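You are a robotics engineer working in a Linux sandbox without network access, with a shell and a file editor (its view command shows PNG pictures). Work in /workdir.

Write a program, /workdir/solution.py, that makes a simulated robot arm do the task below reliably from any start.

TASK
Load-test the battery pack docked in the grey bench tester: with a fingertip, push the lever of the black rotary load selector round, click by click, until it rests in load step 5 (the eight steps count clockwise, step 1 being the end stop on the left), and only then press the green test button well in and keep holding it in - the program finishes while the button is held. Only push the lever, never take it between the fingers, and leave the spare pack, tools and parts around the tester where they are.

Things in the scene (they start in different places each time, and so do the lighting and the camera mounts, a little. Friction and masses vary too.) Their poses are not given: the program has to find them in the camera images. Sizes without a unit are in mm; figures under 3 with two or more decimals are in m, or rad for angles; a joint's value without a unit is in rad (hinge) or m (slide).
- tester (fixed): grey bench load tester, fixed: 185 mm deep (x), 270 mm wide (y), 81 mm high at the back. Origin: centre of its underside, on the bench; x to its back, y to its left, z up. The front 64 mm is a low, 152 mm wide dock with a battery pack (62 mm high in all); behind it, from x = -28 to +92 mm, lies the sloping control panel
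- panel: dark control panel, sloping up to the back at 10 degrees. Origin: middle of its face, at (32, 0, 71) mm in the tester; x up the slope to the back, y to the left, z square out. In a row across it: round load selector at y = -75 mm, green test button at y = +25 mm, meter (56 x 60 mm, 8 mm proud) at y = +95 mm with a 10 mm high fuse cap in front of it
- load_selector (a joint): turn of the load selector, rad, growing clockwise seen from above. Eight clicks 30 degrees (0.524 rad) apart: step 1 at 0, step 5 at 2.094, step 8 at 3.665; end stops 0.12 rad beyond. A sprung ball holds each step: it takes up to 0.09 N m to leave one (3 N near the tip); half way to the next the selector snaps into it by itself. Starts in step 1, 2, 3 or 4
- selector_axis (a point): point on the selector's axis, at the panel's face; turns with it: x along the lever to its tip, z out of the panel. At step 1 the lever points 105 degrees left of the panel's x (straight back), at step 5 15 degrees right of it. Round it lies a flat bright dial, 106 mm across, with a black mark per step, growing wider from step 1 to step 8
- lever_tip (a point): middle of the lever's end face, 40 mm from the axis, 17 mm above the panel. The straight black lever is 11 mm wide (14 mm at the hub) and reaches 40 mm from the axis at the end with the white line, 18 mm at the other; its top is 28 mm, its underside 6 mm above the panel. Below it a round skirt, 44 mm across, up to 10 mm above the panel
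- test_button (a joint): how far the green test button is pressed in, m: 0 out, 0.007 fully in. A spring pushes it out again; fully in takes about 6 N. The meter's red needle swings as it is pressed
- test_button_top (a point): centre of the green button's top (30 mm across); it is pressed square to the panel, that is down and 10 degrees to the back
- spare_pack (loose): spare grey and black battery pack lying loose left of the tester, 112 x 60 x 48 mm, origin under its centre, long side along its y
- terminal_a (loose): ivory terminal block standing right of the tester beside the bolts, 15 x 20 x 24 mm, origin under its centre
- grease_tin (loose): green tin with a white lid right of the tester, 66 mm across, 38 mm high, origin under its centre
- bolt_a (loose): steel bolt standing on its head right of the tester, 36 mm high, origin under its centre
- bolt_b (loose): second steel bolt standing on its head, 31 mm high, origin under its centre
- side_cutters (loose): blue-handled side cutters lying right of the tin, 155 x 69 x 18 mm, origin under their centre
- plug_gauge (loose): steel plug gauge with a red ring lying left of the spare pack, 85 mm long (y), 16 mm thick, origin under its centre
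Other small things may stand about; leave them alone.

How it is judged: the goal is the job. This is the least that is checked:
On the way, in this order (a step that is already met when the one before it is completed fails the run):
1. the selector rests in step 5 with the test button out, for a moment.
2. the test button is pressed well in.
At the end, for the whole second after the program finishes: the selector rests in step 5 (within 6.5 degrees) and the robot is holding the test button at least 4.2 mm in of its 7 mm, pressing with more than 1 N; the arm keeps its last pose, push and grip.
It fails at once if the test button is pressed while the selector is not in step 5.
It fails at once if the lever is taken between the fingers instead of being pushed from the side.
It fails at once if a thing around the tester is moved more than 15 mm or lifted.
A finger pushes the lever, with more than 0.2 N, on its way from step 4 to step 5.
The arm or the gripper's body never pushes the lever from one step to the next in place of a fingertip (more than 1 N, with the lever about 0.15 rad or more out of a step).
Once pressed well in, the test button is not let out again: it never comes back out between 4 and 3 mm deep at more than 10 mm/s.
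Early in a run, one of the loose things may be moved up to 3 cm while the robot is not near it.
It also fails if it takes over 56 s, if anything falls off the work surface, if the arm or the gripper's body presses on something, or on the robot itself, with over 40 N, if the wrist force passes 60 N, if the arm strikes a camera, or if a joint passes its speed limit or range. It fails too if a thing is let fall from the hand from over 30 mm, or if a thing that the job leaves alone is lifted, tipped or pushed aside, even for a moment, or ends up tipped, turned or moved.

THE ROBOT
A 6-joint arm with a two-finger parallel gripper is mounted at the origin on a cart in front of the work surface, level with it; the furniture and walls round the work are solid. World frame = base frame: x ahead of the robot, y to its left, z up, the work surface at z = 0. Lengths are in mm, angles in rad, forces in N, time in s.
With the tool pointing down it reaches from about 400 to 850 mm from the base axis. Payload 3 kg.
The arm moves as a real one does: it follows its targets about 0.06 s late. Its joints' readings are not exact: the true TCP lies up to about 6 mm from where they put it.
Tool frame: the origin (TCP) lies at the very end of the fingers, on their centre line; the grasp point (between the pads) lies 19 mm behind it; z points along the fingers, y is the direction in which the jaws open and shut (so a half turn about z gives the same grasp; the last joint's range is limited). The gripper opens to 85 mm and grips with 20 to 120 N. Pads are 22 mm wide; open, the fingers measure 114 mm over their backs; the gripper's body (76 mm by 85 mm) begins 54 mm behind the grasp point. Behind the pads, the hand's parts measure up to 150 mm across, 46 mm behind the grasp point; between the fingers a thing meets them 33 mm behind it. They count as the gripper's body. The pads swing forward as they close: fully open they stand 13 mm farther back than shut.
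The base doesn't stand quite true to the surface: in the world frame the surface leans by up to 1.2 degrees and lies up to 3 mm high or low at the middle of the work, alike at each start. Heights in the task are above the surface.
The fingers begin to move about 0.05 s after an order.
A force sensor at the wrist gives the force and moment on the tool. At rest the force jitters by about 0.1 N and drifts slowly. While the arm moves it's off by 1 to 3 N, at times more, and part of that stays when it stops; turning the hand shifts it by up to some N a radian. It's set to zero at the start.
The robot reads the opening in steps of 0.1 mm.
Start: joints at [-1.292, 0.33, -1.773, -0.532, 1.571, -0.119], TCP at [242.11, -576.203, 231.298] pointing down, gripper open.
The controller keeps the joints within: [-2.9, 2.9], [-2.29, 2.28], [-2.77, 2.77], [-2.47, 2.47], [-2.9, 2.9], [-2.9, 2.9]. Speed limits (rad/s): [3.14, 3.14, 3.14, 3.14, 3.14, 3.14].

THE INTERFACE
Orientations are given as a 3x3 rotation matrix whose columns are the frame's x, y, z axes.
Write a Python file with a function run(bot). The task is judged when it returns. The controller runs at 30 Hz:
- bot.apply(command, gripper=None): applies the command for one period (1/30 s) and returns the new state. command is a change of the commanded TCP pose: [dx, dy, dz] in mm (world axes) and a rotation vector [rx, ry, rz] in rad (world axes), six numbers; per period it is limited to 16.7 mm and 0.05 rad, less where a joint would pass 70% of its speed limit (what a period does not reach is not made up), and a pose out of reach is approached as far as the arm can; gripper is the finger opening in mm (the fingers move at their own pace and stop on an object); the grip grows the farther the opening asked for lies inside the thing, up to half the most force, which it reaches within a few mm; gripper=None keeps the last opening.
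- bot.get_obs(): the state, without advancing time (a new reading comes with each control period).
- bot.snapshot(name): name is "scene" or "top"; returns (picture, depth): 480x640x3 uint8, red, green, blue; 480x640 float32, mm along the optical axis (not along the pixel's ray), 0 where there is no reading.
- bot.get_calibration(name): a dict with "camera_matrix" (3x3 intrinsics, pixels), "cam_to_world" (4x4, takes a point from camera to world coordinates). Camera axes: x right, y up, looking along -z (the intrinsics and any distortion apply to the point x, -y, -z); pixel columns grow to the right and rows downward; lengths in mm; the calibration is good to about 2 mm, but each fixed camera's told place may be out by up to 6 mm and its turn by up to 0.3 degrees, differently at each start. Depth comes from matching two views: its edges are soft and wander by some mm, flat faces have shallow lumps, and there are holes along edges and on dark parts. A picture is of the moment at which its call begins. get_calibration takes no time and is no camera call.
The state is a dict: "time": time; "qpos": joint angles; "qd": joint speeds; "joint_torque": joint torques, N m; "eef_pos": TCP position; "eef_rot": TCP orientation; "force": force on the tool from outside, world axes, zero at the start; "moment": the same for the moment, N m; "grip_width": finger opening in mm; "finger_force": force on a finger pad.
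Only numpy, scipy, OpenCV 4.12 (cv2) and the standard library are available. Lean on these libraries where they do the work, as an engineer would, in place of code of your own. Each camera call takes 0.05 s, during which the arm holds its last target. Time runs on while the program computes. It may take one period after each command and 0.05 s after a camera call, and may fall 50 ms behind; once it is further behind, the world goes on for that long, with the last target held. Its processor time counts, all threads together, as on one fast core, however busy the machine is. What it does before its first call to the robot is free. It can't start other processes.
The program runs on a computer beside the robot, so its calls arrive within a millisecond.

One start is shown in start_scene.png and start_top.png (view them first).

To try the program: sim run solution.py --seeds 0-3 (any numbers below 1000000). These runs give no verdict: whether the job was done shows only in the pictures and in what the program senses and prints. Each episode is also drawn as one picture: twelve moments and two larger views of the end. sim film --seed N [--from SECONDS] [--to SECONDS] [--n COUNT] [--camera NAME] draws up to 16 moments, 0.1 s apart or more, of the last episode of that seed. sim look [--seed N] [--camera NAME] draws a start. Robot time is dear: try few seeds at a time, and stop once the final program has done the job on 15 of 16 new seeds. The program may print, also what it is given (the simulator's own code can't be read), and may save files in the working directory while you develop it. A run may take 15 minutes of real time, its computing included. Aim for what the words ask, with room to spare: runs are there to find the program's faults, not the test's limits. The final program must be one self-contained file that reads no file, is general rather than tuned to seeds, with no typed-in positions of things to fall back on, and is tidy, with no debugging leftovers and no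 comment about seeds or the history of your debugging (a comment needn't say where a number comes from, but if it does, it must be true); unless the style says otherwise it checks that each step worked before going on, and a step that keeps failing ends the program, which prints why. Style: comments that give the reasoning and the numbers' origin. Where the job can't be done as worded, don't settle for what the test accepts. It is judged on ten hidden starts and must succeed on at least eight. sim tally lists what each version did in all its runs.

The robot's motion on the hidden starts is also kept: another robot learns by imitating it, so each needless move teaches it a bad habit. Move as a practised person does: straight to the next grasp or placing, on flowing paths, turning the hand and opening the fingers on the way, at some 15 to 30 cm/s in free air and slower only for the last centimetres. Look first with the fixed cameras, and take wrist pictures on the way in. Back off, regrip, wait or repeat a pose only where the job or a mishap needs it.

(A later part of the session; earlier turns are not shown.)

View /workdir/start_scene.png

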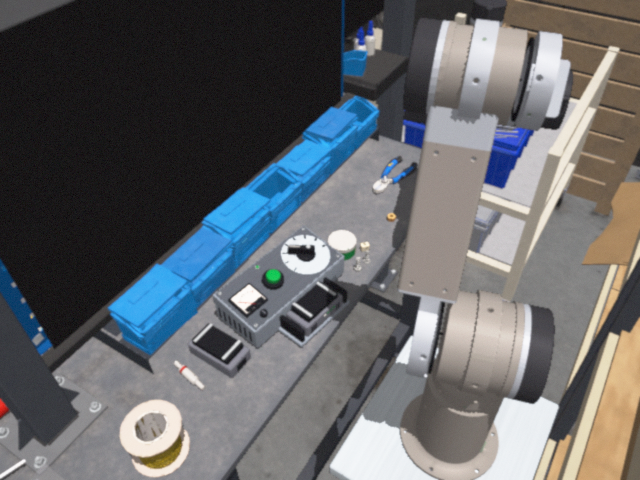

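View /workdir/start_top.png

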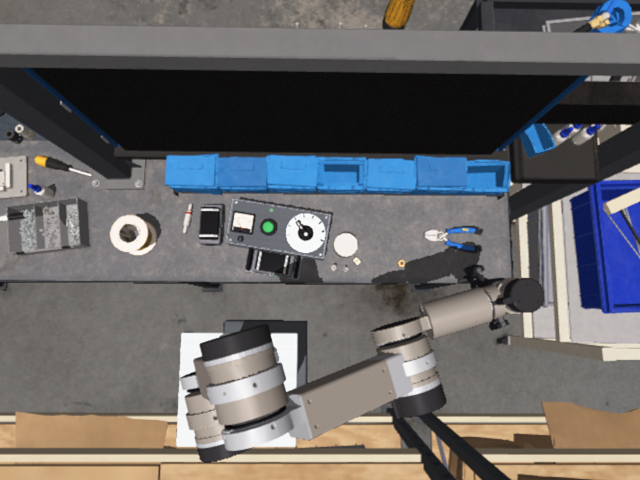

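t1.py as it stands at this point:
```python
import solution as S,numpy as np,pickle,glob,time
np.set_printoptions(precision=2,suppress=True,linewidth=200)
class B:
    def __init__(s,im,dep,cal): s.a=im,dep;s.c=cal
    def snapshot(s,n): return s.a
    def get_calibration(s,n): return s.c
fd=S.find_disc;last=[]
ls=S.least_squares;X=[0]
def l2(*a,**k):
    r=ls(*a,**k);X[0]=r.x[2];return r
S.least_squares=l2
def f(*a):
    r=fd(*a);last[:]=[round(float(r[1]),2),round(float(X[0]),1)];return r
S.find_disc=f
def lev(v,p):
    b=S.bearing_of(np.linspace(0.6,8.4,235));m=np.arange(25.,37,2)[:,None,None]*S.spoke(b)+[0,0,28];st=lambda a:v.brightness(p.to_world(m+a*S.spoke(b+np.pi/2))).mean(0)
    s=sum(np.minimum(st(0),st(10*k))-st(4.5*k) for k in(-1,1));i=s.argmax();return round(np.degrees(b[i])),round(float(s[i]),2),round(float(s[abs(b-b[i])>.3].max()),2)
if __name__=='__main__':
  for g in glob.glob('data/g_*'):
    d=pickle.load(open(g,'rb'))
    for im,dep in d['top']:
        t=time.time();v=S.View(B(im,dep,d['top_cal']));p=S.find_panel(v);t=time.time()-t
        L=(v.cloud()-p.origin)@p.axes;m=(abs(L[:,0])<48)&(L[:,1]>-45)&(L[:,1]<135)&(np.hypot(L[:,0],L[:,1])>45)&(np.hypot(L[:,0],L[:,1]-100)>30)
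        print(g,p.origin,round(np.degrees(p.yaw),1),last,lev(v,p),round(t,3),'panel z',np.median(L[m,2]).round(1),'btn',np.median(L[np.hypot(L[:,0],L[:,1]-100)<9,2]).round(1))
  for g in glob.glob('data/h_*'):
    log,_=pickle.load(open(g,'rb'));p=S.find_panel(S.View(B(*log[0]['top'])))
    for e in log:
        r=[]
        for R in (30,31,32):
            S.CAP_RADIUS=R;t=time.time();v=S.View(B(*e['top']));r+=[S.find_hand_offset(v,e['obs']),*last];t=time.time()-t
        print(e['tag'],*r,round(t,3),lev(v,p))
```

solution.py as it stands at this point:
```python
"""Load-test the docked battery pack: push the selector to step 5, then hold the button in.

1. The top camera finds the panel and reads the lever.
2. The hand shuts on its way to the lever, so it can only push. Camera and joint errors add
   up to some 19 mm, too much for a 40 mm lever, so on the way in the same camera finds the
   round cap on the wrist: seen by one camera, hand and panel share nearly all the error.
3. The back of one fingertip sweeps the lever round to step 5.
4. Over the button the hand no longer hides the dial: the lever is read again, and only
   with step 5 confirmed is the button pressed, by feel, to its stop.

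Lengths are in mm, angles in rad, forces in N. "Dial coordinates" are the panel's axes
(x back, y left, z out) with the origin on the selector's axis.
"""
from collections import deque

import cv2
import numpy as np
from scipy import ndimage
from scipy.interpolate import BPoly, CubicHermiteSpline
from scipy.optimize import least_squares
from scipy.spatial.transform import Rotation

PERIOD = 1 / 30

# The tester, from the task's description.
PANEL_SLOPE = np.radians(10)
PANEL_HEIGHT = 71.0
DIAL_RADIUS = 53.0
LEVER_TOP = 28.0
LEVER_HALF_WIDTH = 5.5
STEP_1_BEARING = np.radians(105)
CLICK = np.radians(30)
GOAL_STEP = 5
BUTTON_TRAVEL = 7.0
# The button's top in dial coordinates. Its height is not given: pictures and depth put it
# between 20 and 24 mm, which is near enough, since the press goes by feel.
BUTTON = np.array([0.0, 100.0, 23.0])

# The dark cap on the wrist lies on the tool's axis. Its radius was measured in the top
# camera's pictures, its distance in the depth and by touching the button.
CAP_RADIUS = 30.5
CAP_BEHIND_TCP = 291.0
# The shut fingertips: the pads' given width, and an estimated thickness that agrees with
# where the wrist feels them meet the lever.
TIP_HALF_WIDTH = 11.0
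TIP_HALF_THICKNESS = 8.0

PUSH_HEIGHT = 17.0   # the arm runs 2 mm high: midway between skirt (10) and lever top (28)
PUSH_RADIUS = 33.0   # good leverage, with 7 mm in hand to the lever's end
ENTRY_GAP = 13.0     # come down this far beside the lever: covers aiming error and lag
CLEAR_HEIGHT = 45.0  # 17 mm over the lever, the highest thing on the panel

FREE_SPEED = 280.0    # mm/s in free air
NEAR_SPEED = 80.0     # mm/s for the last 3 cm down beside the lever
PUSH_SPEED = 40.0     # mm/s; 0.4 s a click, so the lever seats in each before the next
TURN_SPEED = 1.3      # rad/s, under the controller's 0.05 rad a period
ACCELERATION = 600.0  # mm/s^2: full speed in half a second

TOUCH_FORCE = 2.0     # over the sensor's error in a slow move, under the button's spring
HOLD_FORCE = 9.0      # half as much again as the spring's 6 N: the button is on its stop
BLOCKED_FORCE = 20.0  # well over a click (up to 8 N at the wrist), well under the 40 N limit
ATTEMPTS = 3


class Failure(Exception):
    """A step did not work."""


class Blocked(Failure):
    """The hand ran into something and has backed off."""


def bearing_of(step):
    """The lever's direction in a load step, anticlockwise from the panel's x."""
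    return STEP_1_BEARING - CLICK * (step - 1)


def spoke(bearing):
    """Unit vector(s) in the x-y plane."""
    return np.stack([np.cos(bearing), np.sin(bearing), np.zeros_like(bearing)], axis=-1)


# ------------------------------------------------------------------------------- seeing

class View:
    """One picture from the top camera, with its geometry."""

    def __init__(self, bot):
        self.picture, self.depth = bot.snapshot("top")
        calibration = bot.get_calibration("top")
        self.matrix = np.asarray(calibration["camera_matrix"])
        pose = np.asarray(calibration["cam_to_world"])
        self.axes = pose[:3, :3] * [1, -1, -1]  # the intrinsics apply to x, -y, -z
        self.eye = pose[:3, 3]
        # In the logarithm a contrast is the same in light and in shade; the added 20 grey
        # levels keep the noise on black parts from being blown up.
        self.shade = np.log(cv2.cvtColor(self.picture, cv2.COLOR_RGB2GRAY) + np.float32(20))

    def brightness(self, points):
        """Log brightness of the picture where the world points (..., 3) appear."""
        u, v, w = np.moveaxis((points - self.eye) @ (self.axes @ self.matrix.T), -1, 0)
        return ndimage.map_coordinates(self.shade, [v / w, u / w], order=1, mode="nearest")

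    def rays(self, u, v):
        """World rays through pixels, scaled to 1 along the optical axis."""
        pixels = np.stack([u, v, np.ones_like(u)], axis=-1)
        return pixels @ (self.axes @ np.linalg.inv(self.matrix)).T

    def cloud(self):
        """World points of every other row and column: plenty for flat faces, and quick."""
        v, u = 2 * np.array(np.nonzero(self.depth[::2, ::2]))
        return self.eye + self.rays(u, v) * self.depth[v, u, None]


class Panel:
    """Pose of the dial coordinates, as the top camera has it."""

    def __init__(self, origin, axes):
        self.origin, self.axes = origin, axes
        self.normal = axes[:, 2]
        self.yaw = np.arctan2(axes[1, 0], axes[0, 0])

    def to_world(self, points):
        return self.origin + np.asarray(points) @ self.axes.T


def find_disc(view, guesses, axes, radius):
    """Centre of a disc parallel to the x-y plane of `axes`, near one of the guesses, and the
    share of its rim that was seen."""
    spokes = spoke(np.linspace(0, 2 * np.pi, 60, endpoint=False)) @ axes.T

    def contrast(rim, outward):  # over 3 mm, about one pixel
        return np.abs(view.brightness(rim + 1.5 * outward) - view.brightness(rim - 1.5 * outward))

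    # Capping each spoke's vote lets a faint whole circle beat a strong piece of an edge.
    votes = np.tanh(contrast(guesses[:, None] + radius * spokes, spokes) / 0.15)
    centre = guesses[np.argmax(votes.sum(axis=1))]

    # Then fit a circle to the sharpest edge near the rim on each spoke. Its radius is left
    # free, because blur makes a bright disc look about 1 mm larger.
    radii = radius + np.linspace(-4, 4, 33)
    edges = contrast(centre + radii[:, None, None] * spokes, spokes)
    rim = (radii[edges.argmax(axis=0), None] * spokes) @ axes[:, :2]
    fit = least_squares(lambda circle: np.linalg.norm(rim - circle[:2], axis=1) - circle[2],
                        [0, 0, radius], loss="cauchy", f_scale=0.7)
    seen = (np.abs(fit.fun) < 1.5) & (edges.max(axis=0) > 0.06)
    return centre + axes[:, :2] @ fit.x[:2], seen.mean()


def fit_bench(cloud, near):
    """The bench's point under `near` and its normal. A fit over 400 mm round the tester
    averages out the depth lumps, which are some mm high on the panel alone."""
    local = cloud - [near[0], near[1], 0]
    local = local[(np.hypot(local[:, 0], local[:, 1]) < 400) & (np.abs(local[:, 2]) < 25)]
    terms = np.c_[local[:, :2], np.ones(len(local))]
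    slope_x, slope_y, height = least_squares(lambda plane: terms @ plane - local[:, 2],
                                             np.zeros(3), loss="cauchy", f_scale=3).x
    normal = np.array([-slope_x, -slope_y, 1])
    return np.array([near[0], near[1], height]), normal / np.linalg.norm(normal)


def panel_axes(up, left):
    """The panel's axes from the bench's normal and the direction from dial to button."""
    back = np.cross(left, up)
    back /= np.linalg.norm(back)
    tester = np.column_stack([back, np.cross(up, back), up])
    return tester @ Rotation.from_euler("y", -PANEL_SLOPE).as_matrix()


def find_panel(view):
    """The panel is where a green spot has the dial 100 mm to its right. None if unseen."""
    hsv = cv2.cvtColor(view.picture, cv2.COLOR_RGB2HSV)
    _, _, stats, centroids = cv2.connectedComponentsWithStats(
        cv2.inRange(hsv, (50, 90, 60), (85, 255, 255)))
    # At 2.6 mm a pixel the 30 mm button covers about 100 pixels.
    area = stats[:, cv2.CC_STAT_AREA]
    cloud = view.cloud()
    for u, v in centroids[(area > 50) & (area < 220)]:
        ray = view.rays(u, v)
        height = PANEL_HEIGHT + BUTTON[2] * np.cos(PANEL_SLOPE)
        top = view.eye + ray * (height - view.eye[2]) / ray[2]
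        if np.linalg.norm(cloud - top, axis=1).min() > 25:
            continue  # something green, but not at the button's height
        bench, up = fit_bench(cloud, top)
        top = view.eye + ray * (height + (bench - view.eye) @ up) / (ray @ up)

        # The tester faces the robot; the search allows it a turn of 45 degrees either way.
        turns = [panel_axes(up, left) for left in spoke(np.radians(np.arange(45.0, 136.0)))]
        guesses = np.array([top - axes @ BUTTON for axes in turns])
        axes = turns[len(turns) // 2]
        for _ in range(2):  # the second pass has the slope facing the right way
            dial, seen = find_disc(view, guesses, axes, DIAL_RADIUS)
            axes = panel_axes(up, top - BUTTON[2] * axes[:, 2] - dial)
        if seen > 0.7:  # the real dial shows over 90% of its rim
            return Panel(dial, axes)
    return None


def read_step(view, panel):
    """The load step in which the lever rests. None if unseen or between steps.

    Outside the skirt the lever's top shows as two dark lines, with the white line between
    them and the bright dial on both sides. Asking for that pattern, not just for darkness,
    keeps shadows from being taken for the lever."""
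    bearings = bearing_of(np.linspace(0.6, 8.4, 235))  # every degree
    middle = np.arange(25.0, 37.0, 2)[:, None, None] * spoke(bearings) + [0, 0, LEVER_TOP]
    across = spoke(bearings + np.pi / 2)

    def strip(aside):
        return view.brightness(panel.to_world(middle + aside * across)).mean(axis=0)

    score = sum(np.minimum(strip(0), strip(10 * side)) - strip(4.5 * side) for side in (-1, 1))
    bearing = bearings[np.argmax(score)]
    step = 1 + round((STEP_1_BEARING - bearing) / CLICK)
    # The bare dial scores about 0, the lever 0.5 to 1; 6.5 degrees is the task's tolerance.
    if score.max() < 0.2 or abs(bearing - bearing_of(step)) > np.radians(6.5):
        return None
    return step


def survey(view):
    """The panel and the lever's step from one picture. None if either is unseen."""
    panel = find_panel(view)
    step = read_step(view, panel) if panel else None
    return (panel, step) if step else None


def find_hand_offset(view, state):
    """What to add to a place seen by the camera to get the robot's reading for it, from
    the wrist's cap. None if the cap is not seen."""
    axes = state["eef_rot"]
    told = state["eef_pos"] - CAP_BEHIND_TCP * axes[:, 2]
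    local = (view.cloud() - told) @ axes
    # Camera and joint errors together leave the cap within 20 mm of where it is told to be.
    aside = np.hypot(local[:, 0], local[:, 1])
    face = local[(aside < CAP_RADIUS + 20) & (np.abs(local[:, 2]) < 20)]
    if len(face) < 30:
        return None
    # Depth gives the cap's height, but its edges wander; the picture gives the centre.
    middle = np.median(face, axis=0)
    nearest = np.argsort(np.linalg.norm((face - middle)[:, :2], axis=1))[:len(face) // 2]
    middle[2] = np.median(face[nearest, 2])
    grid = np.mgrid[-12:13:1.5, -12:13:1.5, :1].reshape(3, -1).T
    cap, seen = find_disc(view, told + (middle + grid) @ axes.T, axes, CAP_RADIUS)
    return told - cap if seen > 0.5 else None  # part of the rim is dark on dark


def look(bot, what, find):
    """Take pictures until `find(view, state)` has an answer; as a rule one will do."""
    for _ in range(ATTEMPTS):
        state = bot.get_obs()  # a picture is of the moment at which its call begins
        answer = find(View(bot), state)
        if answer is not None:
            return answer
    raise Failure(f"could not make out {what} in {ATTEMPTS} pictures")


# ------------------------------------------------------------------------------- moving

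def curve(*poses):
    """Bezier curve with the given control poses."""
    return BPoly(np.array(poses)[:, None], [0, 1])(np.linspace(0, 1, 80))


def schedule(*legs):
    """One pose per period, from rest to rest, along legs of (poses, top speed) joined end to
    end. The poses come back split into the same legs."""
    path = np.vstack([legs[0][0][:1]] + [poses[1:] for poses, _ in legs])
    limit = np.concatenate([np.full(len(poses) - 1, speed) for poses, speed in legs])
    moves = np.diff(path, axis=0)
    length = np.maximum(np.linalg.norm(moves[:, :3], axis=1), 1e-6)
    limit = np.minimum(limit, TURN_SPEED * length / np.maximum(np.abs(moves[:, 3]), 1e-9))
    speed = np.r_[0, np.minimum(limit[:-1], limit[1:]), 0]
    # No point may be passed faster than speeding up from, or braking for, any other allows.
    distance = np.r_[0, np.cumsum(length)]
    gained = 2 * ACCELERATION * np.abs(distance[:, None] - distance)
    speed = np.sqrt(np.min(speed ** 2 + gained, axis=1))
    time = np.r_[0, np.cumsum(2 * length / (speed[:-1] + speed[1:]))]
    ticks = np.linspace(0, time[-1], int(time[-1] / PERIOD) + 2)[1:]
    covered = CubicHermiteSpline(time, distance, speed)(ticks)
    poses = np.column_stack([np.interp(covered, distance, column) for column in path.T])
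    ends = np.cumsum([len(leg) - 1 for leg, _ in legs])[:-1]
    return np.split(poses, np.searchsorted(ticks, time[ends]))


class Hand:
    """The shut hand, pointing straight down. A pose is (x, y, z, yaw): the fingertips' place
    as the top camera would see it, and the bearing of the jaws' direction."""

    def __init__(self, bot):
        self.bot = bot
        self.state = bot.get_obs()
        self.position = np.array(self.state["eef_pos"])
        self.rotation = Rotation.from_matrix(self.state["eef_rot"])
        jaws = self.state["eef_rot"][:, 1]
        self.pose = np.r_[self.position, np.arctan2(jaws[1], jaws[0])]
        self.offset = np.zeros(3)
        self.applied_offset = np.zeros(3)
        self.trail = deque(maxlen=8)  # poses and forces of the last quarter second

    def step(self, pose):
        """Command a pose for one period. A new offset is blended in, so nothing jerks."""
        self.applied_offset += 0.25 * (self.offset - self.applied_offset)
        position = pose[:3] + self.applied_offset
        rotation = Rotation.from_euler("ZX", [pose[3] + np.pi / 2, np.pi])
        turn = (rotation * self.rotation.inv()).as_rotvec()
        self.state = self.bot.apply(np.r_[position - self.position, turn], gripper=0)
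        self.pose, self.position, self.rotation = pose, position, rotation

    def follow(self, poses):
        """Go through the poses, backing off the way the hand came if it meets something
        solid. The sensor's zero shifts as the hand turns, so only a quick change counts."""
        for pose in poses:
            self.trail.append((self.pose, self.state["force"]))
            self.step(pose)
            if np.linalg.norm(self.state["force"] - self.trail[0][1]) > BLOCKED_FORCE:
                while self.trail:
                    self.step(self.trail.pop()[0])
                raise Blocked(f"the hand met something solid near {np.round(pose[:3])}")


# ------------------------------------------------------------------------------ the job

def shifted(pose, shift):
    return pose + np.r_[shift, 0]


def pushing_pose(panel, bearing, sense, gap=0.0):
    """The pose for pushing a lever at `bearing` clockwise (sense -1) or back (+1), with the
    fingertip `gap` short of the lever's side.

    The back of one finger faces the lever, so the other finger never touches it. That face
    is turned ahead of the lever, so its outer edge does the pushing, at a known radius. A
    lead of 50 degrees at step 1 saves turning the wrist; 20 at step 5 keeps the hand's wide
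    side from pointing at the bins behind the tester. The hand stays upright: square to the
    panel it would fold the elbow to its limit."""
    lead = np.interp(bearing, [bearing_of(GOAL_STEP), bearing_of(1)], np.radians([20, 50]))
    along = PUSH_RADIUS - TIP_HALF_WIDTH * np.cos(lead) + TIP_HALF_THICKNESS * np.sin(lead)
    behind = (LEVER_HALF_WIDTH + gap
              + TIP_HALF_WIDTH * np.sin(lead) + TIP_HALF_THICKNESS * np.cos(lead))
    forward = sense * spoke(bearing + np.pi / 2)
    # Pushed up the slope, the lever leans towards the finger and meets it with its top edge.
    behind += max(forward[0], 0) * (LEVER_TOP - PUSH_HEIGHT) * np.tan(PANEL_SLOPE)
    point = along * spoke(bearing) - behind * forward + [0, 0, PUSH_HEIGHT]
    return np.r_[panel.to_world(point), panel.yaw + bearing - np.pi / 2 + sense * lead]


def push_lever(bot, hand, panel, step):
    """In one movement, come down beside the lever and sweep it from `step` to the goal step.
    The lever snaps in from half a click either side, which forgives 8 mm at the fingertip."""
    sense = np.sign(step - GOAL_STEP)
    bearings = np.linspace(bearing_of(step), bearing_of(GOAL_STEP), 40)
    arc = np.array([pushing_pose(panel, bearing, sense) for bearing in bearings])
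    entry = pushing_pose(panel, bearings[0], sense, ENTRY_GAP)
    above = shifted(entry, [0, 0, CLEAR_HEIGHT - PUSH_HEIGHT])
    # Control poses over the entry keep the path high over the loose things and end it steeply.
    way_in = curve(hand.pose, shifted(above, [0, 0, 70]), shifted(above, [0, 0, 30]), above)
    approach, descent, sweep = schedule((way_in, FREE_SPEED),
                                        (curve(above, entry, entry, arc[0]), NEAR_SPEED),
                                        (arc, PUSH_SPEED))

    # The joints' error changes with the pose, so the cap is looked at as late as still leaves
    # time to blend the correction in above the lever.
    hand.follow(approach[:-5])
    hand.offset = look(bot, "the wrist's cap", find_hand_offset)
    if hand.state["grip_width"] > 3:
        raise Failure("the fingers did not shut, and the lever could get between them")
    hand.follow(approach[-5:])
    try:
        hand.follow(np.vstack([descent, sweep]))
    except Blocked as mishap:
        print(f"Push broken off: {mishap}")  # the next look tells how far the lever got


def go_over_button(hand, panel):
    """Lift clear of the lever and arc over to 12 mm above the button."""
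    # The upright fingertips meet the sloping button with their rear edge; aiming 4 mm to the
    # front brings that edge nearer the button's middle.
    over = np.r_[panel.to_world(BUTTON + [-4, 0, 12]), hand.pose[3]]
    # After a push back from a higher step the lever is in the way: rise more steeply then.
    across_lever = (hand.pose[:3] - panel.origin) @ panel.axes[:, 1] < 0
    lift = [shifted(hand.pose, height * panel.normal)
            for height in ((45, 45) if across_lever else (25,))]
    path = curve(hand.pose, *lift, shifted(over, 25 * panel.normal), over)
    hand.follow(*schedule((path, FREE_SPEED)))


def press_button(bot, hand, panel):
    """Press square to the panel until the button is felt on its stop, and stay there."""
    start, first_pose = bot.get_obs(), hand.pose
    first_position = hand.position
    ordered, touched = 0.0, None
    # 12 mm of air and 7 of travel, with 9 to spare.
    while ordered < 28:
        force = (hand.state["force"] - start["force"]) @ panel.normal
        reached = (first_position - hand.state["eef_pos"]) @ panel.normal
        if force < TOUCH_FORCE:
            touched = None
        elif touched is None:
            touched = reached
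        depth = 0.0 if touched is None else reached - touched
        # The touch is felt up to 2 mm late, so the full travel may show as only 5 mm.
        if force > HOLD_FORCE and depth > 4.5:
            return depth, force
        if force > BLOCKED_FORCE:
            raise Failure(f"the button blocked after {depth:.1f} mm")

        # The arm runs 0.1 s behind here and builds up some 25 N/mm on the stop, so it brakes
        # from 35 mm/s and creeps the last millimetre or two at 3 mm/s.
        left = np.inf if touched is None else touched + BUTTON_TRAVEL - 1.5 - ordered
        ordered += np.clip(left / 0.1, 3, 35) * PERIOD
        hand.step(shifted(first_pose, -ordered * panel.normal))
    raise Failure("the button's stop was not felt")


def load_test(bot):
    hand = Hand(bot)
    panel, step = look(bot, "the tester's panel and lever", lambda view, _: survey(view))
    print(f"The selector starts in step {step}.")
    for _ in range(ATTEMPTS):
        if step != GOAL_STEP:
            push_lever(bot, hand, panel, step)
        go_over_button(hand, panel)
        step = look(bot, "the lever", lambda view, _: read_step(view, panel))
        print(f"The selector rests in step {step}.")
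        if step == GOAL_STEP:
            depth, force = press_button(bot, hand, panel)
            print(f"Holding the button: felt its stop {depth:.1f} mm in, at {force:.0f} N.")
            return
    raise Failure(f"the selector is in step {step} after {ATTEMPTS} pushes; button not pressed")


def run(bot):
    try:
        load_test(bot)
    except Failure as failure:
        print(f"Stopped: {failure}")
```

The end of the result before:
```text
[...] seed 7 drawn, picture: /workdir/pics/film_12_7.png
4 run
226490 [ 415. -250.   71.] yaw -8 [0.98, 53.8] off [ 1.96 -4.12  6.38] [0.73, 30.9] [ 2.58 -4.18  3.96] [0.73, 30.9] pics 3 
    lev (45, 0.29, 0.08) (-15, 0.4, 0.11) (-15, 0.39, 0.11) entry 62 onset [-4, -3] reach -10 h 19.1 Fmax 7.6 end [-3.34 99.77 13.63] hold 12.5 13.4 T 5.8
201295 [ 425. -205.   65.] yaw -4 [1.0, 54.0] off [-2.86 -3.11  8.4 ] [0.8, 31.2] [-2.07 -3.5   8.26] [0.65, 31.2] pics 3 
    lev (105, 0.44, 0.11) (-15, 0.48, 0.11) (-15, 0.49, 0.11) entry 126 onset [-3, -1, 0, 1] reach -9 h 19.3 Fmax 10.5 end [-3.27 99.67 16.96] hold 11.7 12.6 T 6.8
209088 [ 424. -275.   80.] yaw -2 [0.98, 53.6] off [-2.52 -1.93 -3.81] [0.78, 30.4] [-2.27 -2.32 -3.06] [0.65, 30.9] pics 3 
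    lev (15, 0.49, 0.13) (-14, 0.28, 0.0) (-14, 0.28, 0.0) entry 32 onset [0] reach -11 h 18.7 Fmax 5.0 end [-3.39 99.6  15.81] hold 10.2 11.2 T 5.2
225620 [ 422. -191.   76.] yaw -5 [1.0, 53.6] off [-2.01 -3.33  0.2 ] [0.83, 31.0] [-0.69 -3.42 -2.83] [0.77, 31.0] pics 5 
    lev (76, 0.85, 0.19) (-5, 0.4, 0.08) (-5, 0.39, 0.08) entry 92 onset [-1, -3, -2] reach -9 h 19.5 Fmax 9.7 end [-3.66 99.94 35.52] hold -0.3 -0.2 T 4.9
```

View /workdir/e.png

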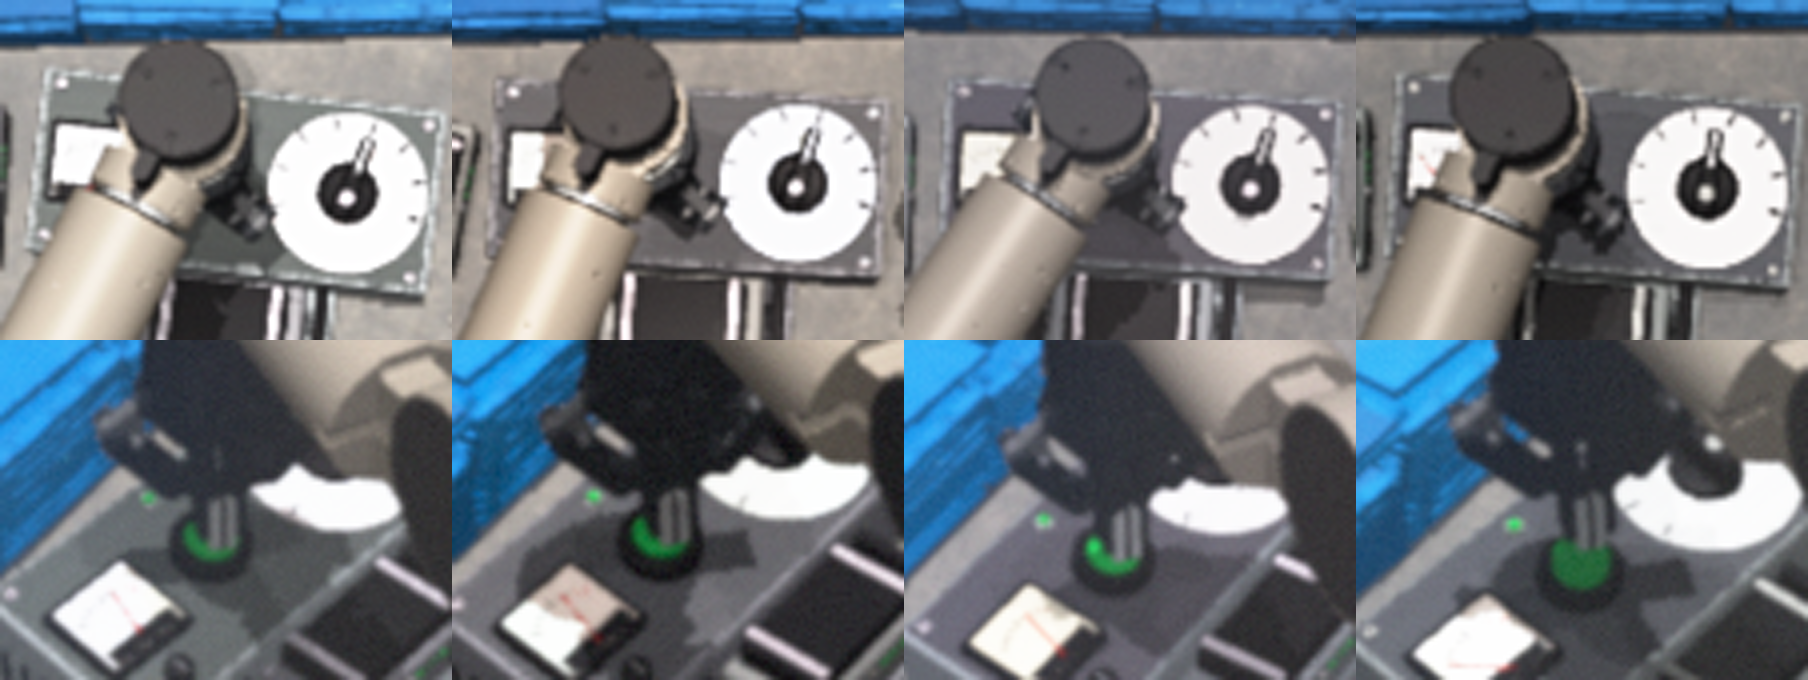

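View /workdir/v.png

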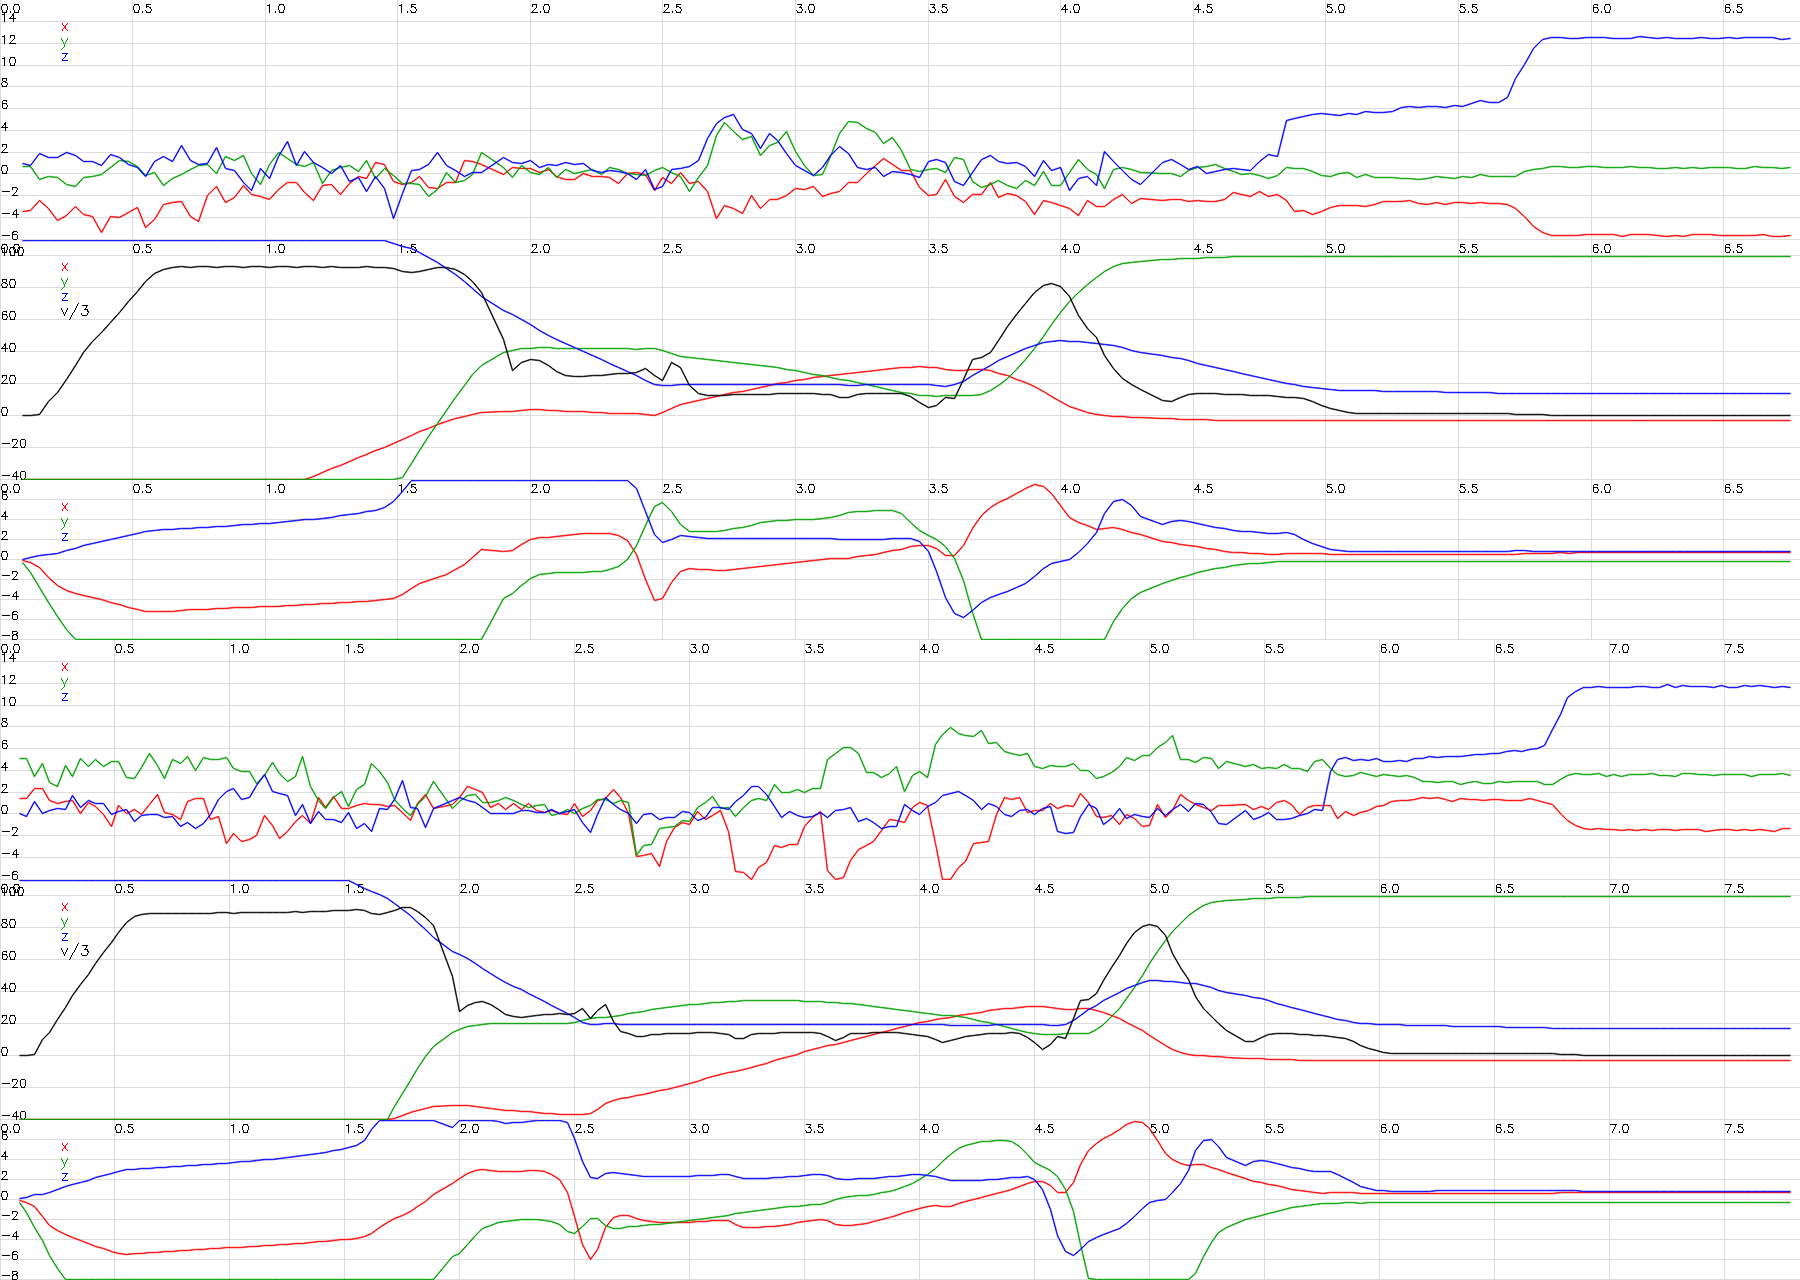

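```bash
cd /workdir; cat > lv.py <<'E'
from t1 import *
import cv2
ims=[]
b=S.bearing_of(np.linspace(0.6,8.4,235))
for g in sorted(glob.glob('data/r_*')):
    o,tr,n,sn,end=pickle.load(open(g,'rb'));p=S.find_panel(S.View(B(*sn[0][1:])))
    for s in (sn[0],sn[-1]):
        v=S.View(B(*s[1:]));x,y=np.mgrid[60:-60:-.4,60:-60:-.4]
        ims.append((np.exp(v.brightness(p.to_world(np.stack([x,y,0*x+28*(np.hypot(x,y)<43)],-1))))-20).clip(0,255).astype(np.uint8));cv2.putText(ims[-1],g[7:13],(0,15),0,.5,255)
        m=np.arange(25.,38,1.5)[:,None,None]*S.spoke(b)+[0,0,28];st=lambda a:v.brightness(p.to_world(m+a*S.spoke(b+np.pi/2))).mean(0)
        A=np.arange(-11,12);P=np.array([st(a) for a in A]);g_=lambda a:P[a+11]
        r=[]
        for sc in (sum(np.minimum(g_(0),g_(10*k))-st(4.5*k) for k in(-1,1)),
                   sum(np.minimum(g_(0),g_(9*k))-np.min([g_(a*k) for a in(3,4,5)],0) for k in(-1,1)),
                   sum(np.minimum(g_(0),g_(8*k))-g_(4*k) for k in(-1,1))):
            i=sc.argmax();r.append((round(np.degrees(b[i])),round(float(sc[i]),2),round(float(sc[abs(b-b[i])>.15].max()),2),round(float(sc[abs(b-b[i])>.5].max()),2)))
        print(g[7:13],r,(np.exp(P[2:-2,i])-20).astype(int))
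while len(ims)%6: ims.append(ims[0]*0)
cv2.imwrite('v.png',np.vstack([np.hstack(ims[i:i+6]) for i in range(0,len(ims),6)]))
E
python3 lv.py
```

View /workdir/v.png

```text
201295 [(105, 0.37, 0.1, 0.0), (106, 0.54, 0.1, 0.0), (105, 0.5, 0.1, 0.0)] [251 249 240 215 178 151 145 155 172 183 176 149 126 126 151 187 220 240 251]
201295 [(-15, 0.4, 0.16, 0.0), (-16, 0.57, 0.15, 0.0), (-15, 0.51, 0.1, 0.0)] [251 247 236 214 180 157 155 171 188 193 176 148 129 133 154 184 213 236 246]
209088 [(15, 0.39, 0.08, 0.0), (15, 0.53, 0.11, 0.0), (15, 0.49, 0.06, 0.0)] [239 233 218 192 161 138 132 140 151 158 152 128 108 103 116 141 173 203 224]
209088 [(-14, 0.22, 0.0, 0.0), (-13, 0.38, 0.04, 0.0), (-14, 0.34, 0.02, 0.0)] [239 231 214 184 150 129 129 141 153 159 155 139 129 134 158 190 218 234 241]
210987 [(45, 0.84, 0.11, 0.08), (45, 0.86, 0.19, 0.06), (44, 0.84, 0.17, 0.04)] [219 197 172 143 119 109 118 144 175 195 197 179 151 134 141 167 202 229 243]
210987 [(-14, 0.41, 0.05, 0.01), (-13, 0.56, 0.12, 0.01), (-14, 0.52, 0.08, 0.01)] [159 150 134 112  91  78  77  87  99 106 101  85  73  75  92 119 146 168 182]
225620 [(76, 0.73, 0.1, 0.0), (76, 0.83, 0.18, 0.0), (76, 0.83, 0.16, 0.0)] [245 235 211 168 127 111 121 143 161 166 152 121  97  94 116 152 191 220 239]
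225620 [(-5, 0.39, 0.12, 0.0), (-5, 0.59, 0.22, 0.0), (-5, 0.53, 0.14, 0.0)] [246 239 220 183 145 124 124 140 157 170 164 138 120 129 160 196 223 242 249]
226171 [(104, 0.72, 0.06, 0.0), (105, 0.82, 0.17, 0.0), (105, 0.82, 0.18, 0.0)] [250 244 223 185 150 136 147 169 188 194 179 141 113 110 139 181 218 238 250]
226171 [(-14, 0.56, 0.32, 0.03), (-14, 0.67, 0.3, 0.03), (-14, 0.64, 0.26, 0.02)] [252 250 243 226 196 171 166 179 197 206 197 166 134 121 136 170 209 235 249]
226490 [(45, 0.3, 0.12, -0.0), (45, 0.5, 0.18, 0.0), (45, 0.43, 0.17, -0.0)] [254 251 242 219 184 154 146 159 180 190 182 158 142 144 168 205 233 248 253]
226490 [(-15, 0.36, 0.09, 0.0), (-14, 0.54, 0.16, 0.0), (-15, 0.48, 0.16, 0.0)] [253 251 241 217 183 156 152 166 185 198 195 171 147 147 175 212 238 249 254]
```

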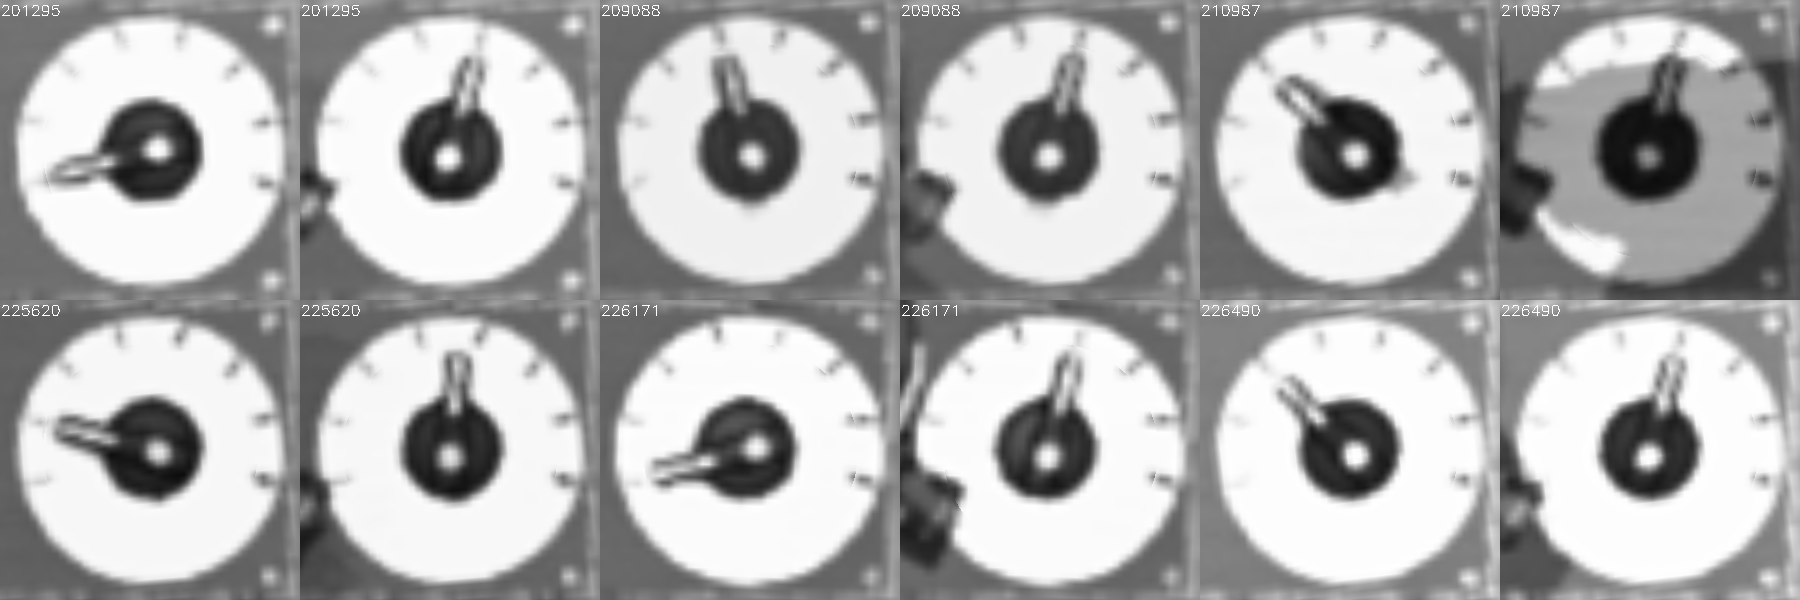

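```bash
cd /workdir; python3 - <<'E'
s=open('solution.py').read()
def cut(a,b,new):
    global s
    i=s.index(a);j=s.index(b,i) if b else len(s);s=s[:i]+new+s[j:]
def rep(a,b):
    global s
    assert a in s,a
    s=s.replace(a,b)
rep('100.0, 23.0]','100.0, 22.0]');rep('TCP = 291.0','TCP = 290.0')
rep('GOAL_STEP = 5\n','GOAL_STEP = 5\nSEATED = np.radians(4.5)  # the task allows 6.5 degrees; 2 are kept for the reading\'s error\n')
rep('''the highest thing on the panel
''','''the highest thing on the panel
# Friction can hold the lever between steps, so it is pushed right home. The arm lags and
# turns back about 6 degrees short of the sweep's end, so the sweep is ordered that much farther.
OVERRUN = np.radians(6)
''')
rep('''def spoke(''','''def step_of(bearing):
    """The load step, with its fraction, that a direction of the lever stands for."""
    return 1 + (STEP_1_BEARING - bearing) / CLICK


def spoke(''')
rep('''def read_step(view, panel):
    """The load step in which the lever rests. None if unseen or between steps.''','''def read_lever(view, panel):
    """The lever's bearing. None if unseen.''')
rep('np.arange(25.0, 37.0, 2)','np.linspace(25, 33, 7)')
cut('    score = sum(','def find_hand_offset','''    score = sum(np.minimum(strip(0), strip(9 * side)) - strip(4 * side) for side in (-1, 1))
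    # The bare dial scores under 0.1, the lever 0.5 or more.
    return bearings[np.argmax(score)] if score.max() > 0.2 else None


def survey(view):
    """The panel and the lever's bearing from one picture. None if either is unseen."""
    panel = find_panel(view)
    bearing = None if panel is None else read_lever(view, panel)
    return None if bearing is None else (panel, bearing)


''')
cut('def push_lever','    above =','''def push_lever(bot, hand, panel, start):
    """In one movement, come down beside the lever at bearing `start` and sweep it through
    the clicks into the goal step."""
    sense = np.sign(bearing_of(GOAL_STEP) - start)
    bearings = np.linspace(start, bearing_of(GOAL_STEP) + sense * OVERRUN, 40)
    arc = np.array([pushing_pose(panel, bearing, sense) for bearing in bearings])
    entry = pushing_pose(panel, start, sense, ENTRY_GAP)
''')
rep('BUTTON_TRAVEL - 1.5 - ordered','BUTTON_TRAVEL - 1 - ordered')
cut('def load_test','def run(','''def load_test(bot):
    hand = Hand(bot)
    panel, bearing = look(bot, "the tester's panel and lever", lambda view, _: survey(view))
    print(f"The selector starts at step {step_of(bearing):.1f}.")
    for _ in range(ATTEMPTS):
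        push_lever(bot, hand, panel, bearing)
        go_over_button(hand, panel)
        bearing = look(bot, "the lever", lambda view, _: read_lever(view, panel))
        print(f"The selector rests at step {step_of(bearing):.1f}.")
        if abs(bearing - bearing_of(GOAL_STEP)) < SEATED:
            depth, force = press_button(bot, hand, panel)
            print(f"Holding the button: felt its stop {depth:.1f} mm in, at {force:.0f} N.")
            return
    raise Failure(f"the selector is not in step {GOAL_STEP} after {ATTEMPTS} pushes, "
                  "so the button was not pressed")


''')
open('solution.py','w').write(s)
t=open('t1.py').read()
t=t.replace("np.arange(25.,37,2)","np.linspace(25,33,7)").replace("st(10*k))-st(4.5*k)","st(9*k))-st(4*k)")
open('t1.py','w').write(t)
E
python3 summ.py o.txt | grep -o 'lev.*entry'
cat solution.py wrap.txt > dev.py
cat dev.py > inj.py; cat >> inj.py <<'E'
_pl=push_lever
def push_lever(bot,hand,panel,start):
    global OVERRUN
    first=not hasattr(hand,'n');hand.n=1
    OVERRUN=np.radians((34 if start<.5 else -1) if first else 6)
    _pl(bot,hand,panel,start)
E
sim run inj.py --seeds 6-7 | tee o2.txt; python3 an.py $(grep -oP 'log \K\d+' o2.txt) | grep '^q'; sim run dev.py --seeds 7 | tee o.txt; python3 summ.py o.txt
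```

View /workdir/v.png

```text
lev (45, 0.38, 0.05) (-15, 0.51, 0.06) (-15, 0.51, 0.06) entry
lev (105, 0.62, 0.04) (-15, 0.64, 0.15) (-15, 0.65, 0.15) entry
lev (15, 0.69, 0.16) (-14, 0.41, 0.0) (-14, 0.42, 0.01) entry
lev (75, 1.0, 0.32) (-5, 0.44, 0.08) (-5, 0.44, 0.08) entry
seed 6: ran (12.68 s)
  peaks (forces smoothed over 0.04 s; joint_speed as a share of its limit): {'wrist_N': 8.0, 'joint_speed': 0.53}
  printed:
    The selector starts at step 4.0.
    The selector rests at step 6.0.
    The selector rests at step 4.7.
    The selector rests at step 5.3.
    Stopped: the selector is not in step 5 after 3 pushes, so the button was not pressed
    log 209088
seed 7: ran (10.95 s)
  peaks (forces smoothed over 0.04 s; joint_speed as a share of its limit): {'wrist_N': 12.49, 'joint_speed': 0.35}
  printed:
    The selector starts at step 2.0.
    The selector rests at step 4.7.
    The selector rests at step 5.0.
    Holding the button: felt its stop 6.2 mm in, at 10 N.
    log 225620
seed 6 drawn, picture: /workdir/pics/film_14_6.png
seed 7 drawn, picture: /workdir/pics/film_14_7.png
2 run
q [-1.29  0.11 -2.49 -1.19  1.57 -0.91] [-0.57  0.43 -1.77 -0.53  1.57  0.68]
q [-1.29 -0.04 -2.57 -1.31  1.57 -1.02] [-0.39  0.37 -1.77 -0.53  1.57  0.42]
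seed 7: ran (8.85 s)
  peaks (forces smoothed over 0.04 s; joint_speed as a share of its limit): {'wrist_N': 12.43, 'joint_speed': 0.36}
  printed:
    The selector starts at step 2.0.
    The selector rests at step 5.0.
    Holding the button: felt its stop 7.0 mm in, at 10 N.
    log 225620
seed 7 drawn, picture: /workdir/pics/film_15_7.png
1 run
225620 [ 422. -191.   76.] yaw -5 [1.0, 53.6] off [-1.98 -3.29 -1.56] [0.88, 30.9] [-0.9  -3.38 -3.79] [0.7, 31.0] pics 3 
    lev (75, 1.0, 0.32) (-15, 0.7, 0.15) (-15, 0.71, 0.15) entry 92 onset [0, 0, -1] reach -14 h 19.4 Fmax 8.0 end [-3.22 99.73 15.59] hold 11.6 12.6 T 6.5
```

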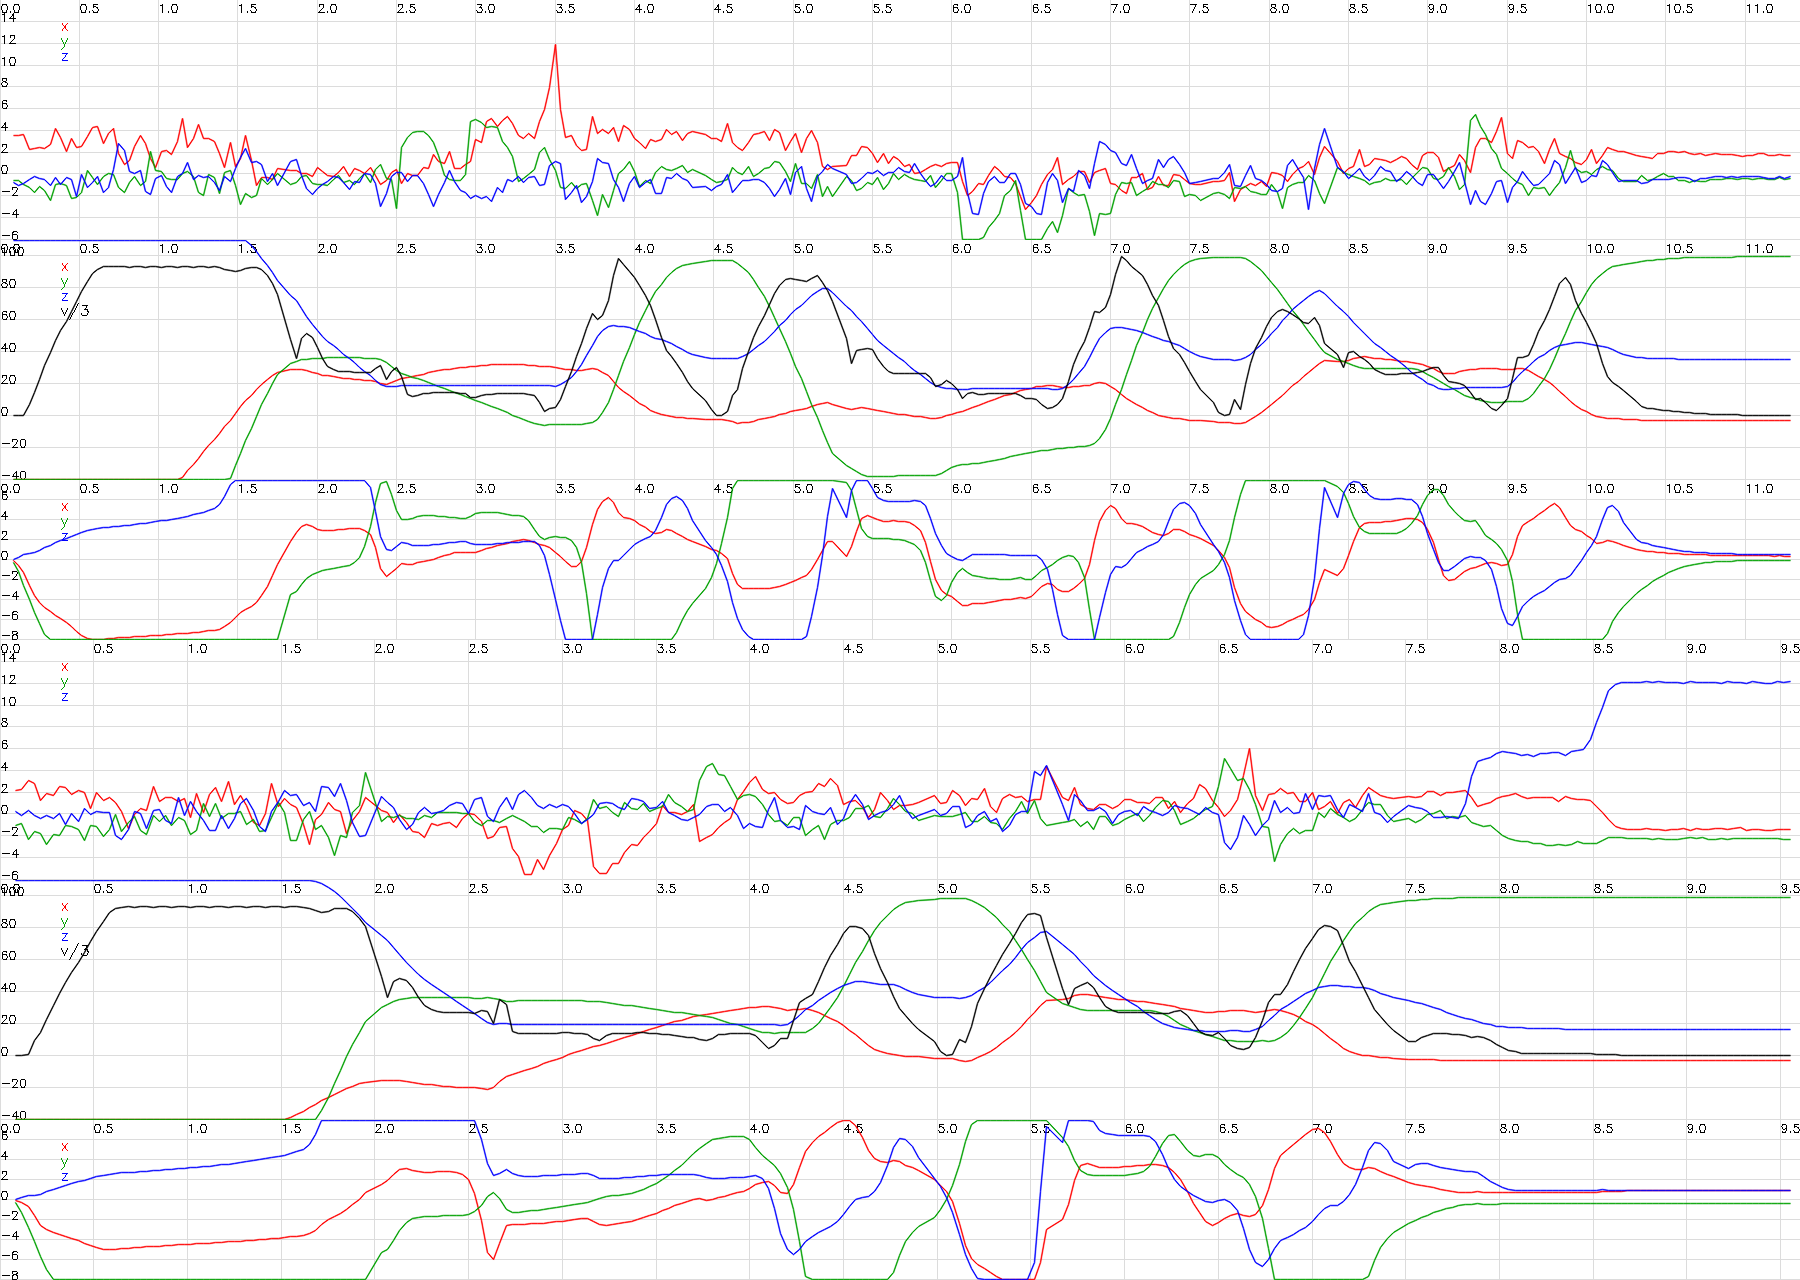

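```bash
cd /workdir; cat > on.py <<'E'
from t1 import *
for g in sorted(glob.glob('data/r_*')):
    o,tr,n,sn,end=pickle.load(open(g,'rb'));p=S.find_panel(S.View(B(*sn[0][1:])))
    for a,z in zip(sn[1::2],sn[2::2]):
        off=S.find_hand_offset(S.View(B(*a[1:])),a[0]);R=[]
        for c,x in tr:
            L=(x['eef_pos']-off-p.origin)@p.axes
            if not a[0]['time']<x['time']<z[0]['time'] or L[2]>27: continue
            if not R: sense=1 if L[1]<0 else -1
            A=p.axes.T@x['eef_rot'];b=[]
            for sx in(-1,1):
                for up in (0,28-L[2]):
                    q=L+A@[sx*11,-8*sense,-up];b.append((sense*(np.arctan2(q[1],q[0])+sense*np.arcsin(5.5/np.hypot(*q[:2]))),np.hypot(*q[:2])))
            R.append((sense*max(b)[0],*(x['force']@p.axes),L[2],max(b)[1]))
        R=np.array(R);F=R[:,1:4];fw=sense*S.spoke(R[:,0]+np.pi/2);b=np.degrees(R[:,0])
        rise=np.array([-(F[i:i+3].mean(0)-F[i-3:i].mean(0))@fw[i] if 3<=i<len(R)-2 else 0 for i in range(len(R))])
        pk=[(round(float(b[i]+b[i-1])/2,1),round(float(rise[i]),1)) for i in range(1,len(R)-1) if rise[i]>1 and rise[i]>=rise[max(i-2,0):i+3].max()]
        i=(sense*b).argmax()
        print(g[7:13],sense,pk,'reach',b[i].round(1),'h,r',R[i,4:],'lever',lev(S.View(B(*z[1:])),p)[0])
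E
python3 on.py
```

```text
201295 -1 [(101.2, 5.7), (72.7, 4.8), (45.6, 6.2), (16.9, 5.1)] reach -9.1 h,r [19.92 34.77] lever -15
209088 -1 [(18.4, 4.5), (-12.3, 5.5), (-44.3, 3.7)] reach -47.1 h,r [23.61 31.45] lever -45
209088 1 [(-47.5, 7.7), (-18.4, 6.2)] reach -8.3 h,r [26.94 30.57] lever -5
209088 -1 [(-10.2, 5.8)] reach -17.9 h,r [16.87 32.09] lever -23
Traceback (most recent call last):
  File "/workdir/on.py", line 15, in <module>
    R=np.array(R);F=R[:,1:4];fw=sense*S.spoke(R[:,0]+np.pi/2);b=np.degrees(R[:,0])
                    ~^^^^^^^
IndexError: too many indices for array: array is 1-dimensional, but 2 were indexed
```

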